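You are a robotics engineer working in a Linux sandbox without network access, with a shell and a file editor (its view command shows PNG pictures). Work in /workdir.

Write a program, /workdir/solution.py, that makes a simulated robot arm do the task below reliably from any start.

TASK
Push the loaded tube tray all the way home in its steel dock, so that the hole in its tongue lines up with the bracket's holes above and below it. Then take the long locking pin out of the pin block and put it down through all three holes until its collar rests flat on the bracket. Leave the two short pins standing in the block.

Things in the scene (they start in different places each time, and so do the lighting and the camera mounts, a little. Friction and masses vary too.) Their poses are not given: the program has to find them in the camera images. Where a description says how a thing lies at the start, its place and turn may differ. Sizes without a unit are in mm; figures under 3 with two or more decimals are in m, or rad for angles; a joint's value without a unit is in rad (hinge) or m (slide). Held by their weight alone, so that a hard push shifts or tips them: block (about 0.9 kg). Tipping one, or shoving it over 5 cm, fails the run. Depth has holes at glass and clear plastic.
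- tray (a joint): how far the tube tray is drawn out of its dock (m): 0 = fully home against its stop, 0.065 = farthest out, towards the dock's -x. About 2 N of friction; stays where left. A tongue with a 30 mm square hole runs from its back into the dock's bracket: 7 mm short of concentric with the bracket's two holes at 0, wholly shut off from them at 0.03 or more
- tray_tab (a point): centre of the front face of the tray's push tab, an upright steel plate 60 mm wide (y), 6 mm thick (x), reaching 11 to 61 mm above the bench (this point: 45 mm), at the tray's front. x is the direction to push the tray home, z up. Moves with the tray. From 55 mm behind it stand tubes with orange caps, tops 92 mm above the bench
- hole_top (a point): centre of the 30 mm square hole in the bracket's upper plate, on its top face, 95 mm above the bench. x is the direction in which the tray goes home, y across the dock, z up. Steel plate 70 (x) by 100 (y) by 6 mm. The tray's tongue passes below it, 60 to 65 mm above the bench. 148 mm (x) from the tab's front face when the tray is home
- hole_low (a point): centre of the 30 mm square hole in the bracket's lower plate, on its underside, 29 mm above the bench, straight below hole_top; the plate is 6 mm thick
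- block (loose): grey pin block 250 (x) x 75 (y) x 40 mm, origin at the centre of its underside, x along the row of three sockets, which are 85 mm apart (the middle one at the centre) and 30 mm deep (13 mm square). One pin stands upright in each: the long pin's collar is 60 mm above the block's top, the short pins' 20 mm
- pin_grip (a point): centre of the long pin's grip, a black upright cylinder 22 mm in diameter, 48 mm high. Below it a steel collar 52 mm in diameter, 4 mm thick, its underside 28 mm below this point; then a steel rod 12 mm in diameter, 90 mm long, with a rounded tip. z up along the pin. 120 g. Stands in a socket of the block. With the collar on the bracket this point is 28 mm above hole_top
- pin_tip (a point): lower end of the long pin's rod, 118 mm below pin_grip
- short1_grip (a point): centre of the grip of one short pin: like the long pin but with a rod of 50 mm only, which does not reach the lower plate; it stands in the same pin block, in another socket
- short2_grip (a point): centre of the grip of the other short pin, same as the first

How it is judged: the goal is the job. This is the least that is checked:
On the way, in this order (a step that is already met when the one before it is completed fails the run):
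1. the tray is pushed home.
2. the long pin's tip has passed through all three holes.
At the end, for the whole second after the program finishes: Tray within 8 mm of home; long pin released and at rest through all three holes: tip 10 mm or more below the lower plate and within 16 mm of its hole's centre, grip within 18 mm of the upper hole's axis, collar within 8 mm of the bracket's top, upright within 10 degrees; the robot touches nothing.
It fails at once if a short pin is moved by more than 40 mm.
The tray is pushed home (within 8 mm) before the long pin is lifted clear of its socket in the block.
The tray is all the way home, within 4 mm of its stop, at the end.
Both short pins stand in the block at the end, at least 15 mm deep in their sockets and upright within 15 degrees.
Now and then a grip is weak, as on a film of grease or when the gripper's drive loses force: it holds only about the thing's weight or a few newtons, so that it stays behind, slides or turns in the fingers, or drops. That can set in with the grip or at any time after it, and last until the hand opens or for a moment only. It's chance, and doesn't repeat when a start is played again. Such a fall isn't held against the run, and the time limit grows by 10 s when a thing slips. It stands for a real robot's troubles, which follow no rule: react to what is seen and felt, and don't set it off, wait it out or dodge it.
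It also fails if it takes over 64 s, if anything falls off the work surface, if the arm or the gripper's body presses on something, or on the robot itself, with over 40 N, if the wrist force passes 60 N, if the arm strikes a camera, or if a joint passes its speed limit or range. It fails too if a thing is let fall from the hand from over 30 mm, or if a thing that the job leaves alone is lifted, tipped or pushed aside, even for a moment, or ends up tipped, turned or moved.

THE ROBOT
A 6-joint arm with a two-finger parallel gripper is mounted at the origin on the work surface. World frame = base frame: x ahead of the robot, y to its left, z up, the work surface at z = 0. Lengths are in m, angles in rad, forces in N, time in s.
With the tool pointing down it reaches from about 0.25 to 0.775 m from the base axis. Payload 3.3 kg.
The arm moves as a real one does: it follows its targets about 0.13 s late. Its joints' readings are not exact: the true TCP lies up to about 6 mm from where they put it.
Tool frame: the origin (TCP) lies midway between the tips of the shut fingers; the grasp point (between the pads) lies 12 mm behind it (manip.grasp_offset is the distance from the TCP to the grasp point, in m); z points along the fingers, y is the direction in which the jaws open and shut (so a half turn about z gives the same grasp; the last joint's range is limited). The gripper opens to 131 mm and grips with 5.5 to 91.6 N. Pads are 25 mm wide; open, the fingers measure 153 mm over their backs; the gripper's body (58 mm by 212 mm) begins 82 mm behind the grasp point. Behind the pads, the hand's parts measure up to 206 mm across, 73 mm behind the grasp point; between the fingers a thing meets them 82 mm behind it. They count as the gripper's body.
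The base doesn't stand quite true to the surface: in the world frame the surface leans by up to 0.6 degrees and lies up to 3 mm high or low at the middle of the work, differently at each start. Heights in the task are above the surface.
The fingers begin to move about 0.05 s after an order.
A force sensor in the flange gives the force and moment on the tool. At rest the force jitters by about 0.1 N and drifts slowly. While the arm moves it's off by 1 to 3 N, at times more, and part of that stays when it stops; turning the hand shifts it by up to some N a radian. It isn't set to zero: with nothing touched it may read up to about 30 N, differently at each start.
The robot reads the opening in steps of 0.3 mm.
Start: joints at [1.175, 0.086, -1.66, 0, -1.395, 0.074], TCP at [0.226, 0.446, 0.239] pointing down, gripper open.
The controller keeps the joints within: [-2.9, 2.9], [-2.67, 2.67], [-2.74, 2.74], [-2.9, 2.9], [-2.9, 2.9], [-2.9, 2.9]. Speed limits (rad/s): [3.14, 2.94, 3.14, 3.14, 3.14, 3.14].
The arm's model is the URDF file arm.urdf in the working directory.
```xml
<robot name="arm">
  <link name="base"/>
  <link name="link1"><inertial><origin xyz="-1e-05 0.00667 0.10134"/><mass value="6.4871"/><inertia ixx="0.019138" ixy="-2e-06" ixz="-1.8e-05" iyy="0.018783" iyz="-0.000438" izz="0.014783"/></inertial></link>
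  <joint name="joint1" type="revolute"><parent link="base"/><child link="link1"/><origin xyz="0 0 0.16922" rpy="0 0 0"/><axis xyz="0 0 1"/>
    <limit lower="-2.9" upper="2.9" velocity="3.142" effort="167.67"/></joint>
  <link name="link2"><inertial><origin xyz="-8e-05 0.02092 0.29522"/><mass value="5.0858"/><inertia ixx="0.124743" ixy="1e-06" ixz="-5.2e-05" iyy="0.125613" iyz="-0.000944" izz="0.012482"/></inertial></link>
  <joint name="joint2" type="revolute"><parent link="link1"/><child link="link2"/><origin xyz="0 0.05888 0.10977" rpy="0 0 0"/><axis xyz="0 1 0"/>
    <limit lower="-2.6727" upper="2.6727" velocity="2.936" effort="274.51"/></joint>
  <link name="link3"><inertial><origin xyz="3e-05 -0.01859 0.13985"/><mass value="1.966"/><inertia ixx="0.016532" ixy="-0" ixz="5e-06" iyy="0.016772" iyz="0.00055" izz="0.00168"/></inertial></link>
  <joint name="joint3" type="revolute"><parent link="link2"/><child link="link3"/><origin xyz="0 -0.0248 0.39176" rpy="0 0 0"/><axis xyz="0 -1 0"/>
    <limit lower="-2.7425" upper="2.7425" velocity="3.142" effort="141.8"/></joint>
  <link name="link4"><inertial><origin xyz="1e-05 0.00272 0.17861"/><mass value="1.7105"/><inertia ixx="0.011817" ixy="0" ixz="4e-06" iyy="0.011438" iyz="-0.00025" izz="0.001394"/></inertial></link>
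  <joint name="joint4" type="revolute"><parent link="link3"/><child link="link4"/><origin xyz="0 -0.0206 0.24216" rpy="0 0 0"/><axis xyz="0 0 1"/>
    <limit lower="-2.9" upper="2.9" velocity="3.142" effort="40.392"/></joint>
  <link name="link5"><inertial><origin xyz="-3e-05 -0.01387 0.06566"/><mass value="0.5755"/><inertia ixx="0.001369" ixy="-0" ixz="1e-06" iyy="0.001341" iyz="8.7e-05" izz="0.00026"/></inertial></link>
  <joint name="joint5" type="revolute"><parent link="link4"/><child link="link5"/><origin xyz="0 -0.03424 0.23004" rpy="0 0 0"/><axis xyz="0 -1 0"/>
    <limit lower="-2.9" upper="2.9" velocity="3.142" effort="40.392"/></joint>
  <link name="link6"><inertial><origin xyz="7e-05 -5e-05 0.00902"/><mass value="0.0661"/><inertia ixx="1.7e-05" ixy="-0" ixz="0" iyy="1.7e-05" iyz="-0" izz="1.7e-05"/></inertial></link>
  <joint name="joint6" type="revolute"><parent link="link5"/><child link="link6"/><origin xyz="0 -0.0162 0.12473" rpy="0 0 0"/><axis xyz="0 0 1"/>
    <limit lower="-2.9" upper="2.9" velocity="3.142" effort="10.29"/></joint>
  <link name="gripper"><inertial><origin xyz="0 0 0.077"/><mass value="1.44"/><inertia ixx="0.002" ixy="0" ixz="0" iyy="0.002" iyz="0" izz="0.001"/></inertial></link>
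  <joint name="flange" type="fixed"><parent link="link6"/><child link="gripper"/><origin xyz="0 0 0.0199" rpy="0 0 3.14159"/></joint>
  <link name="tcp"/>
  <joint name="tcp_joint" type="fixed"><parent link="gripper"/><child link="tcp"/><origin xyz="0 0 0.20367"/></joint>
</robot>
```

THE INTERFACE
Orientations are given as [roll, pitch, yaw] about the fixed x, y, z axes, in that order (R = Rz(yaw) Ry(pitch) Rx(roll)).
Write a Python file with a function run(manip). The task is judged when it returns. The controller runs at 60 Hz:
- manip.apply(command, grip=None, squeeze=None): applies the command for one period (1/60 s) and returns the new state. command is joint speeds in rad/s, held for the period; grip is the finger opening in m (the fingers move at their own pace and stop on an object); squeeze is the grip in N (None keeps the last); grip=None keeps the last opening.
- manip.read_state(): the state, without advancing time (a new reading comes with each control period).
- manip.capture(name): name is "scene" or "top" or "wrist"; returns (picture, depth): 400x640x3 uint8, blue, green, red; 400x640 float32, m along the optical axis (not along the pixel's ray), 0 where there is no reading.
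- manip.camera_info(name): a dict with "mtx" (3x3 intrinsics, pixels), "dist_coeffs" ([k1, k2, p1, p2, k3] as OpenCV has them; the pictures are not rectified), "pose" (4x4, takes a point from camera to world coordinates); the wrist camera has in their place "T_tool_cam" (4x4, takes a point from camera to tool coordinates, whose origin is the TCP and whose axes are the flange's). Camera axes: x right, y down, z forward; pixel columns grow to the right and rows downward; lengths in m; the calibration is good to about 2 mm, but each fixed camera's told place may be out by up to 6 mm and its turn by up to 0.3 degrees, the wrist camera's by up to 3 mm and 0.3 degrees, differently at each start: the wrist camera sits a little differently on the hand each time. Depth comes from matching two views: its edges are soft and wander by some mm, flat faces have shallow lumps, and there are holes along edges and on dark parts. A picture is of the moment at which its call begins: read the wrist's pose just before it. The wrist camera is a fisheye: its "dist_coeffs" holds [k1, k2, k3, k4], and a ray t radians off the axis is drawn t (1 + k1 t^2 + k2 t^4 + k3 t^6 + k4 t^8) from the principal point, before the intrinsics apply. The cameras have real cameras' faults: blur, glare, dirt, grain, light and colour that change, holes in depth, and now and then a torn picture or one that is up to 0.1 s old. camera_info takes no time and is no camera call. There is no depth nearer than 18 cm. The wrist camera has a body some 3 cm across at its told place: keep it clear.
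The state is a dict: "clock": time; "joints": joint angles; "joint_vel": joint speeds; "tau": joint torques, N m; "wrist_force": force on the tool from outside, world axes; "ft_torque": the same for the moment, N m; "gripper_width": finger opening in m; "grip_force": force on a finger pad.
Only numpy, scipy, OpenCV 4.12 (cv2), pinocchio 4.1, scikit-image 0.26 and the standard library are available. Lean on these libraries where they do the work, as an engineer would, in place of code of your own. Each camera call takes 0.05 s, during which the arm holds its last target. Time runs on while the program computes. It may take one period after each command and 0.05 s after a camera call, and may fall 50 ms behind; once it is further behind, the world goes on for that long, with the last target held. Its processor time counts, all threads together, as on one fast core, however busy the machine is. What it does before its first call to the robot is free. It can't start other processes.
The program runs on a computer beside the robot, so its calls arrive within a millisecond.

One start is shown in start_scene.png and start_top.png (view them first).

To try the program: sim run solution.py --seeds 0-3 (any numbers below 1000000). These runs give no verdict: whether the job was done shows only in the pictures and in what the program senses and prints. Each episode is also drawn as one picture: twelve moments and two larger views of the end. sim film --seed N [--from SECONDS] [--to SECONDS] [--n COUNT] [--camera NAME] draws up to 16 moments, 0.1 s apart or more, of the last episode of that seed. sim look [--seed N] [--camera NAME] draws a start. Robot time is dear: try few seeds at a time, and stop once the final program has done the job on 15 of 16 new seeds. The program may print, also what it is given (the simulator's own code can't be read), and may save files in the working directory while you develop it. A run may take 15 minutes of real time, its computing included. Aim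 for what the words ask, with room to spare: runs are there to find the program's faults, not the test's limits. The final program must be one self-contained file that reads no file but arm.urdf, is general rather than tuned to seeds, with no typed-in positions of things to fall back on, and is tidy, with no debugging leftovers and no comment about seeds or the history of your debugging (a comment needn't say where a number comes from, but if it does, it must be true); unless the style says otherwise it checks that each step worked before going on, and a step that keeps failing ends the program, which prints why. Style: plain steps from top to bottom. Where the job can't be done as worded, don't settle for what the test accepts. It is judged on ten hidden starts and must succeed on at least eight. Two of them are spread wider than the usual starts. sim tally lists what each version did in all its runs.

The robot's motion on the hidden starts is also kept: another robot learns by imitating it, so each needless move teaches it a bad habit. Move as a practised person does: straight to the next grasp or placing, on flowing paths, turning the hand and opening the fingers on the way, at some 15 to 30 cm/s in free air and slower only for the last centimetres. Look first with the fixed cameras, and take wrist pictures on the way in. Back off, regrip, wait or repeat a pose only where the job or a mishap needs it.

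```bash
cd /workdir; ls -la; cat arm.urdf | head -50; sim --help; nproc
```

View /workdir/start_scene.png

View /workdir/start_top.png

```text
total 588
drwxr-xr-x  3 agent agent   4096 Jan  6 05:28 .
drwxr-xr-x 23 root  root    4096 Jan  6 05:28 ..
-rw-r--r--  1 agent agent   3051 Jan  1  1970 arm.urdf
drwxr-xr-x  2 agent agent   4096 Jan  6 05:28 pics
-rw-r--r--  1 agent agent 268822 Jan  1  1970 start_scene.png
-rw-r--r--  1 agent agent 314350 Jan  1  1970 start_top.png
<robot name="arm">
  <link name="base"/>
  <link name="link1"><inertial><origin xyz="-1e-05 0.00667 0.10134"/><mass value="6.4871"/><inertia ixx="0.019138" ixy="-2e-06" ixz="-1.8e-05" iyy="0.018783" iyz="-0.000438" izz="0.014783"/></inertial></link>
  <joint name="joint1" type="revolute"><parent link="base"/><child link="link1"/><origin xyz="0 0 0.16922" rpy="0 0 0"/><axis xyz="0 0 1"/>
    <limit lower="-2.9" upper="2.9" velocity="3.142" effort="167.67"/></joint>
  <link name="link2"><inertial><origin xyz="-8e-05 0.02092 0.29522"/><mass value="5.0858"/><inertia ixx="0.124743" ixy="1e-06" ixz="-5.2e-05" iyy="0.125613" iyz="-0.000944" izz="0.012482"/></inertial></link>
  <joint name="joint2" type="revolute"><parent link="link1"/><child link="link2"/><origin xyz="0 0.05888 0.10977" rpy="0 0 0"/><axis xyz="0 1 0"/>
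    <limit lower="-2.6727" upper="2.6727" velocity="2.936" effort="274.51"/></joint>
  <link name="link3"><inertial><origin xyz="3e-05 -0.01859 0.13985"/><mass value="1.966"/><inertia ixx="0.016532" ixy="-0" ixz="5e-06" iyy="0.016772" iyz="0.00055" izz="0.00168"/></inertial></link>
  <joint name="joint3" type="revolute"><parent link="link2"/><child link="link3"/><origin xyz="0 -0.0248 0.39176" rpy="0 0 0"/><axis xyz="0 -1 0"/>
    <limit lower="-2.7425" upper="2.7425" velocity="3.142" effort="141.8"/></joint>
  <link name="link4"><inertial><origin xyz="1e-05 0.00272 0.17861"/><mass value="1.7105"/><inertia ixx="0.011817" ixy="0" ixz="4e-06" iyy="0.011438" iyz="-0.00025" izz="0.001394"/></inertial></link>
  <joint name="joint4" type="revolute"><parent link="link3"/><child link="link4"/><origin xyz="0 -0.0206 0.24216" rpy="0 0 0"/><axis xyz="0 0 1"/>
    <limit lower="-2.9" upper="2.9" velocity="3.142" effort="40.392"/></joint>
  <link name="link5"><inertial><origin xyz="-3e-05 -0.01387 0.06566"/><mass value="0.5755"/><inertia ixx="0.001369" ixy="-0" ixz="1e-06" iyy="0.001341" iyz="8.7e-05" izz="0.00026"/></inertial></link>
  <joint name="joint5" type="revolute"><parent link="link4"/><child link="link5"/><origin xyz="0 -0.03424 0.23004" rpy="0 0 0"/><axis xyz="0 -1 0"/>
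    <limit lower="-2.9" upper="2.9" velocity="3.142" effort="40.392"/></joint>
  <link name="link6"><inertial><origin xyz="7e-05 -5e-05 0.00902"/><mass value="0.0661"/><inertia ixx="1.7e-05" ixy="-0" ixz="0" iyy="1.7e-05" iyz="-0" izz="1.7e-05"/></inertial></link>
  <joint name="joint6" type="revolute"><parent link="link5"/><child link="link6"/><origin xyz="0 -0.0162 0.12473" rpy="0 0 0"/><axis xyz="0 0 1"/>
    <limit lower="-2.9" upper="2.9" velocity="3.142" effort="10.29"/></joint>
  <link name="gripper"><inertial><origin xyz="0 0 0.077"/><mass value="1.44"/><inertia ixx="0.002" ixy="0" ixz="0" iyy="0.002" iyz="0" izz="0.001"/></inertial></link>
  <joint name="flange" type="fixed"><parent link="link6"/><child link="gripper"/><origin xyz="0 0 0.0199" rpy="0 0 3.14159"/></joint>
  <link name="tcp"/>
  <joint name="tcp_joint" type="fixed"><parent link="gripper"/><child link="tcp"/><origin xyz="0 0 0.20367"/></joint>
</robot>usage: sim [-h] {run,look,film,tally} ...

positional arguments:
  {run,look,film,tally}

options:
  -h, --help            show this help message and exit
4
```

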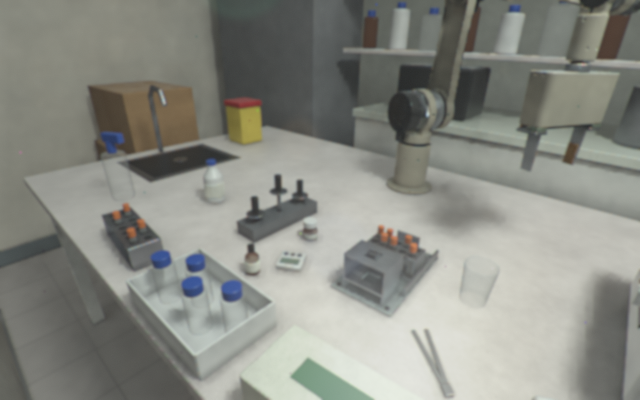

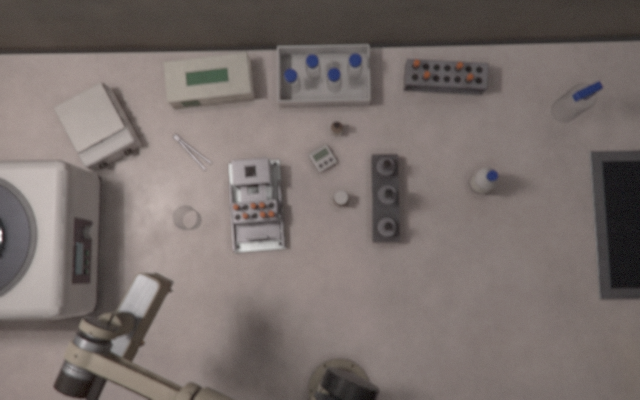

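```bash
cd /workdir; for c in run look film tally; do sim $c --help; done; ls pics; python -c "import sys;print(sys.version)"; python -c "import matplotlib"
```

```bash
cd /workdir; mkdir -p data; cat > grab.py <<'E'
import numpy as np, pickle, time, os
def run(manip):
    d={'state':manip.read_state()}
    for n in ('scene','top','wrist'):
        d[n]=[manip.capture(n) for _ in range(2)]; d[n+'_info']=manip.camera_info(n)
    k=len(os.listdir('/workdir/data'))
    pickle.dump(d,open(f'/workdir/data/g{time.time():.3f}.pkl','wb'))
    print(d['state'],d['scene_info'],d['top_info'],d['wrist_info'],manip.grasp_offset,[a for a in dir(manip) if a[0]!='_'])
E
time sim run grab.py --seeds 0-0; ls data pics
```

```text
usage: sim run [-h] [--seeds SEEDS] [--film] program

positional arguments:
  program

options:
  -h, --help     show this help message and exit
  --seeds SEEDS
  --film
usage: sim look [-h] [--seed SEED] [--camera CAMERA]

options:
  -h, --help       show this help message and exit
  --seed SEED
  --camera CAMERA
usage: sim film [-h] [--seed SEED] [--from START] [--to STOP] [--n N]
                [--camera CAMERA]

options:
  -h, --help       show this help message and exit
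  --seed SEED
  --from START
  --to STOP
  --n N
  --camera CAMERA
usage: sim tally [-h] [program]

positional arguments:
  program

options:
  -h, --help  show this help message and exit
3.13.15 (main, Aug  5 2026, 12:25:43) [GCC 15.3.0]
Traceback (most recent call last):
  File "<string>", line 1, in <module>
    import matplotlib
ModuleNotFoundError: No module named 'matplotlib'
```

```text
seed 0: ran (1.6 s)
  peaks (forces smoothed over 0.04 s; joint_speed as a share of its limit): {'wrist_N': 0.03, 'joint_speed': 0.0}
  printed:
    {'clock': 0.0, 'joints': array([ 1.17499919e+00,  8.64945258e-02, -1.66078655e+00,  1.14532006e-04,
           -1.39520136e+00,  7.39956690e-02]), 'joint_vel': array([ 0.0016552 , -0.00097253, -0.00375514, -0.00119495, -0.00285917,
           -0.00022631]), 'tau': array([-2.41787878e-02, -2.84807633e+01,  2.30558241e+01, -9.90694072e-01,
            6.98954352e-03,  5.02601192e-03]), 'wrist_force': array([ 2.73338352,  4.93992827, -8.25437257]), 'ft_torque': array([ 0.11229043, -0.15025944, -0.05211055]), 'grip_force': 0.0, 'gripper_width': 0.13108899999999998} {'mtx': array([[334.85714286,   0.        , 323.5       ],
           [  0.        , 334.85714286, 208.64285714],
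           [  0.        ,   0.        ,   1.        ]]), 'dist_coeffs': array([-0.0303,  0.    ,  0.    ,  0.    ,  0.    ]), 'pose': array([[-0.6800897 ,  0.33279504, -0.65324228,  1.09954571],
           [ 0.73301404,  0.32444314, -0.59785204,  0.54781378],
           [ 0.01297778, -0.88542877, -0.46459387,  0.51554905],
           [ 0.        ,  0.        ,  0.        ,  1.        ]])} {'mtx': array([[606.6,   0. , 328.2],
           [  0. , 606.6, 203.1],
           [  0. ,   0. ,   1. ]]), 'dist_coeffs': array([0.0331, 0.    , 0.    , 0.    , 0.    ]), 'pose': array([[-0.00733044, -0.99139351,  0.13071029,  0.30795993],
           [-0.99996175,  0.00789108,  0.00377171, -0.01554977],
           [-0.00477069, -0.13067764, -0.99141343,  1.71064763],
           [ 0.        ,  0.        ,  0.        ,  1.        ]])} {'mtx': array([[237.05,   0.  , 319.5 ],
           [  0.  , 237.6 , 199.5 ],
           [  0.  ,   0.  ,   1.  ]]), 'dist_coeffs': array([0.3497, 0.0012, 0.    , 0.    ]), 'T_tool_cam': array([[-2.30428035e-03, -9.74936047e-01, -2.22473356e-01,
             6.56493345e-02],
           [ 9.99997153e-01, -2.10872894e-03, -1.11652887e-03,
            -3.72383001e-03],
           [ 6.19408238e-04, -2.22475296e-01,  9.74938131e-01,
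            -1.83404161e-01],
           [ 0.00000000e+00,  0.00000000e+00,  0.00000000e+00,
             1.00000000e+00]])} 0.0115 ['Unreachable', 'apply', 'camera_info', 'capture', 'grasp_offset', 'read_state']
1 run
data:
g1799213365.374.pkl

pics:

real	0m5.733s
user	0m0.039s
sys	0m0.005s
```

```bash
cd /workdir; mv data/g*.pkl data/s0.pkl; for s in 1 2 3 4 5 6 7; do sim run grab.py --seeds $s >/dev/null; mv data/g*.pkl data/s$s.pkl; done; ls . data pics
cat > v1.py <<'E'
import pickle,cv2,numpy as np
ims=[]
for s in range(8):
    d=pickle.load(open(f'data/s{s}.pkl','rb'))
    ims.append(np.hstack([d[n][0][0] for n in('top','scene','wrist')]))
    print(d['top_info']['pose'][:3,3],d['scene_info']['pose'][:3,3])
cv2.imwrite('a.png',np.vstack(ims[:4]));cv2.imwrite('b.png',np.vstack(ims[4:]))
E
python v1.py
```

View /workdir/a.png

View /workdir/b.png

```text
.:
arm.urdf
data
grab.py
pics
start_scene.png
start_top.png

data:
s0.pkl
s1.pkl
s2.pkl
s3.pkl
s4.pkl
s5.pkl
s6.pkl
s7.pkl

pics:
[ 0.30795993 -0.01554977  1.71064763] [1.09954571 0.54781378 0.51554905]
[0.30448721 0.00549255 1.73072205] [1.10612398 0.52951725 0.46623688]
[0.29853551 0.00946858 1.73349809] [1.11788429 0.55337834 0.50000297]
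[ 2.97410416e-01 -2.88902789e-04  1.73087816e+00] [1.11303211 0.53995479 0.50215889]
[ 0.30140527 -0.00549874  1.73673342] [1.11847516 0.56735054 0.49505695]
[3.00429067e-01 1.60864165e-03 1.71935693e+00] [1.10587632 0.53419588 0.49941382]
[ 0.33956515 -0.01260955  1.72619568] [1.10470013 0.54400169 0.50161955]
[ 0.27892953 -0.01879329  1.71330314] [1.09146951 0.52963075 0.47931218]
```

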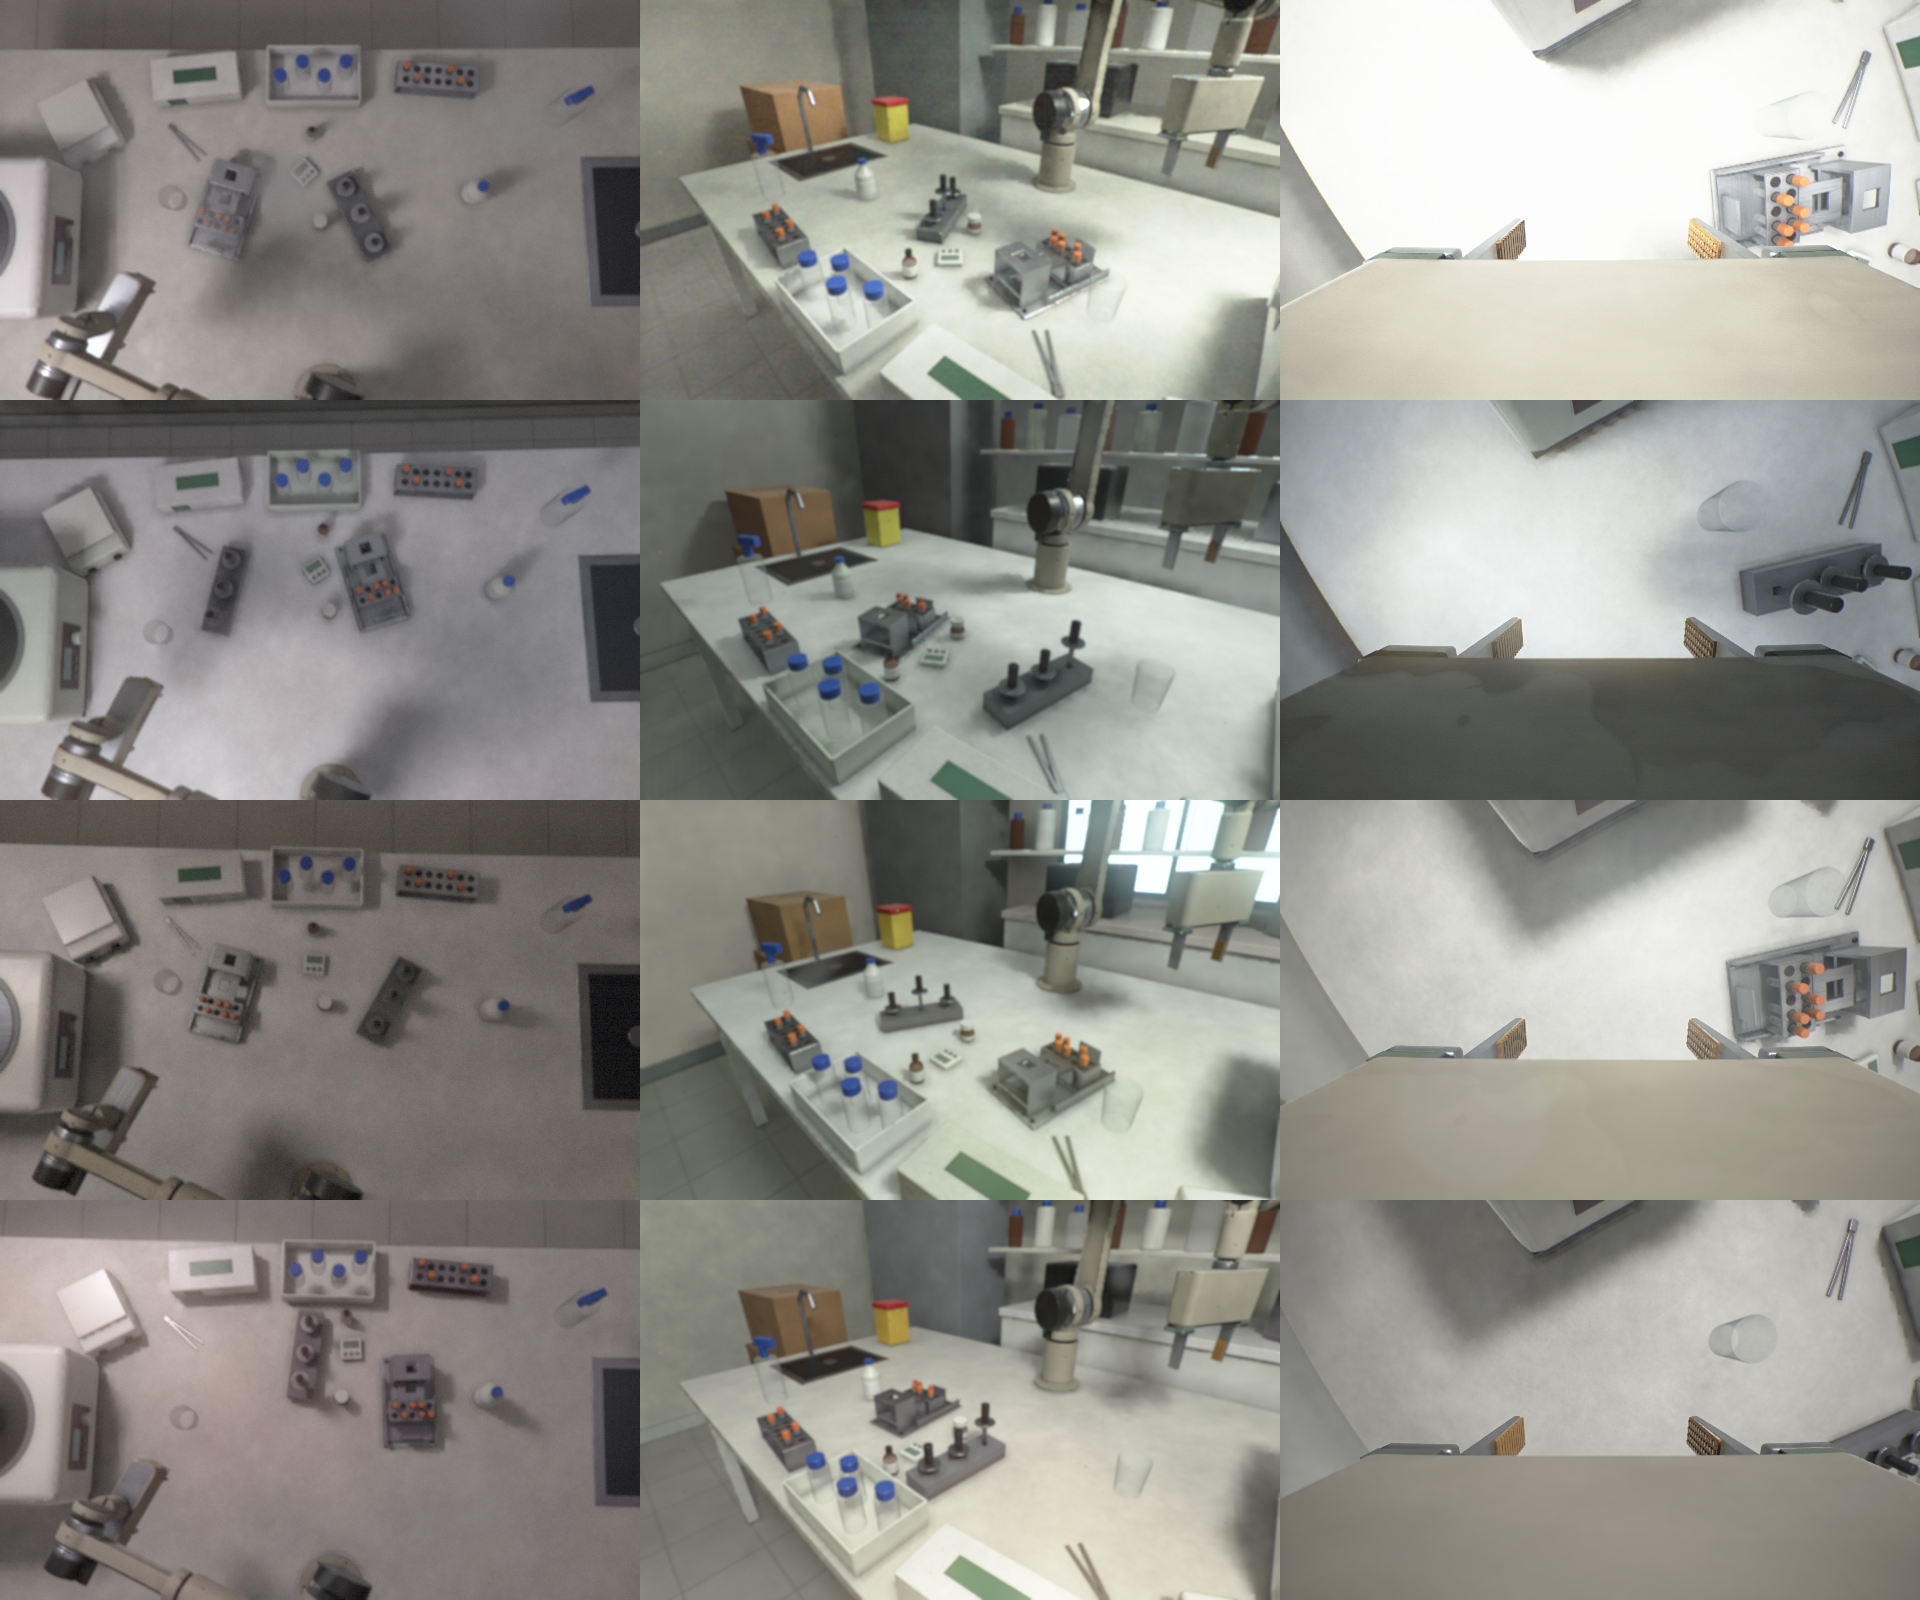

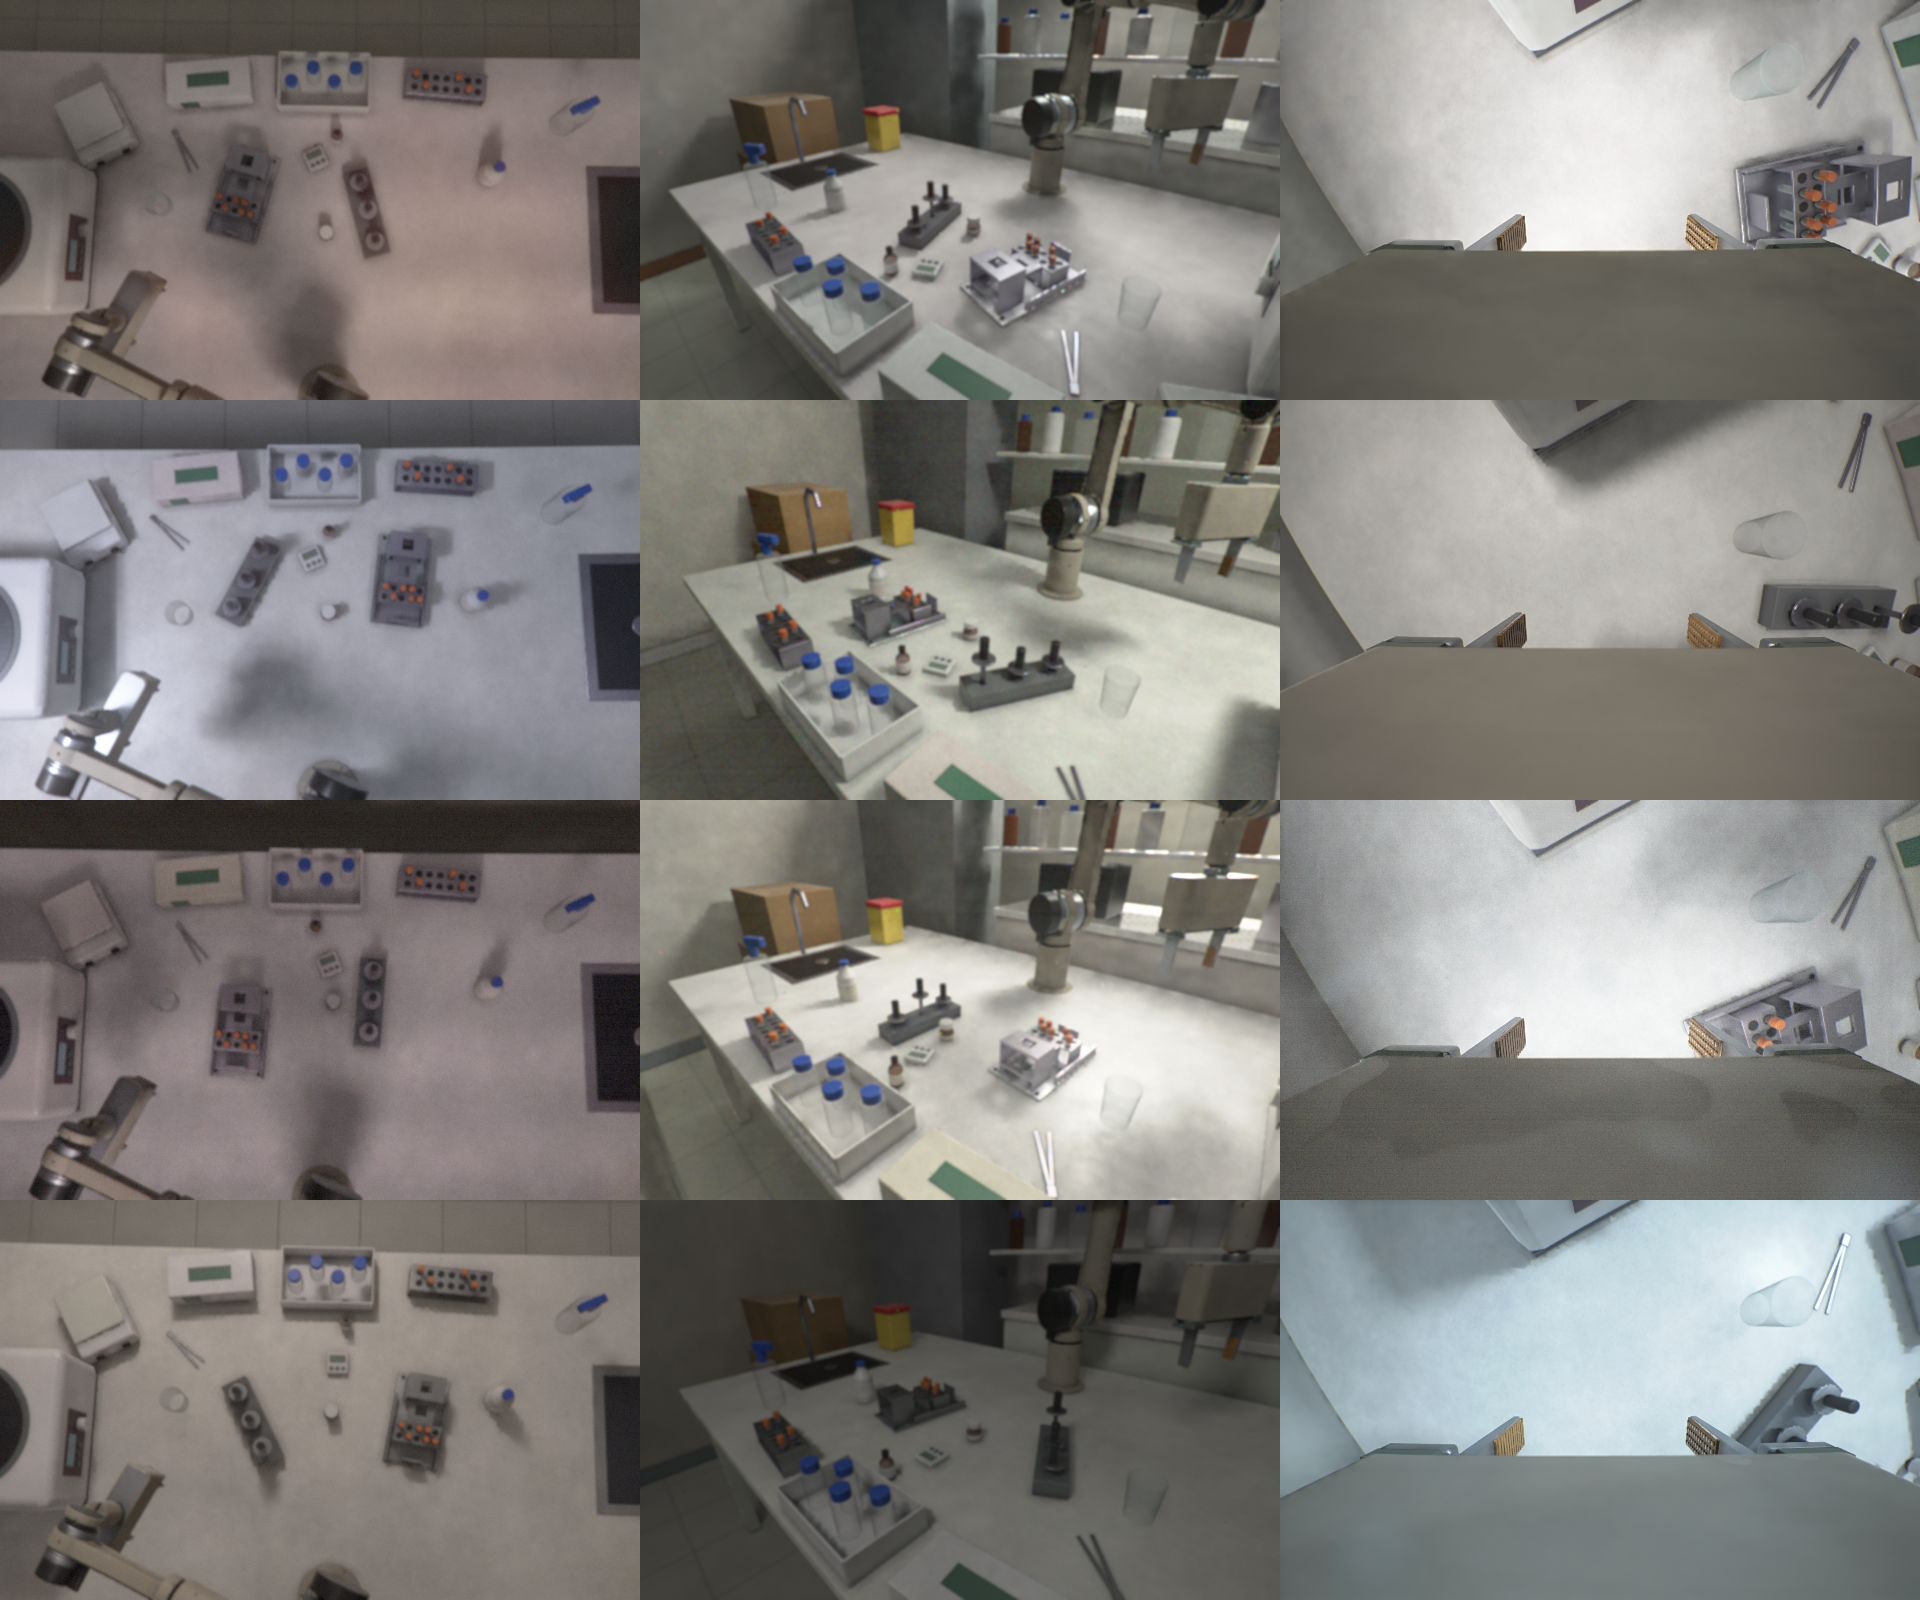

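```bash
cd /workdir; cat > lib.py <<'E'
import pickle,cv2,numpy as np, pinocchio as pin
M=pin.buildModelFromUrdf('arm.urdf');D=M.createData();F=M.getFrameId('tcp')
def fk(q):
    pin.framesForwardKinematics(M,D,np.array(q));return D.oMf[F].homogeneous.copy()
def rays(info):
    u,v=np.meshgrid(np.arange(640.),np.arange(400.));p=np.stack([u,v],-1).reshape(-1,1,2)
    if 'T_tool_cam' in info: n=cv2.fisheye.undistortPoints(p,info['mtx'],info['dist_coeffs'])
    else: n=cv2.undistortPoints(p,info['mtx'],info['dist_coeffs'])
    return np.concatenate([n.reshape(400,640,2),np.ones((400,640,1))],-1)
def cloud(info,dep,q=None):
    T=info['pose'] if 'pose' in info else fk(q)@info['T_tool_cam']
    return (rays(info)*dep[...,None])@T[:3,:3].T+T[:3,3]
def col(z,valid,lo=-.01,hi=.16):
    im=cv2.applyColorMap(np.clip((z-lo)/(hi-lo)*255,0,255).astype('u1'),cv2.COLORMAP_TURBO);im[~valid]=0;return im
E
cat > v2.py <<'E'
from lib import *
ims=[]
for s in (0,1,3,7):
    d=pickle.load(open(f'data/s{s}.pkl','rb'));r=[]
    for n in('top','scene','wrist'):
        dep=d[n][0][1];P=cloud(d[n+'_info'],dep,d['state']['joints']);im=col(P[...,2],dep>0)
        if n=='top': im=cv2.resize(im[80:280,160:480],None,fx=2,fy=2,interpolation=0)
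        if n=='scene': im=cv2.resize(im[150:350,180:500],None,fx=2,fy=2,interpolation=0)
        r.append(im)
    ims.append(np.hstack(r))
cv2.imwrite('a.png',np.vstack(ims))
print(fk(d['state']['joints']))
E
python v2.py
```

View /workdir/a.png

```text
[[ 4.52719753e-01  8.91652751e-01 -4.44264965e-04  2.26222457e-01]
 [ 8.91652406e-01 -4.52719969e-01 -7.85375990e-04  4.45629094e-01]
 [-9.01410284e-04 -4.05747006e-05 -9.99999593e-01  2.38071645e-01]
 [ 0.00000000e+00  0.00000000e+00  0.00000000e+00  1.00000000e+00]]
```

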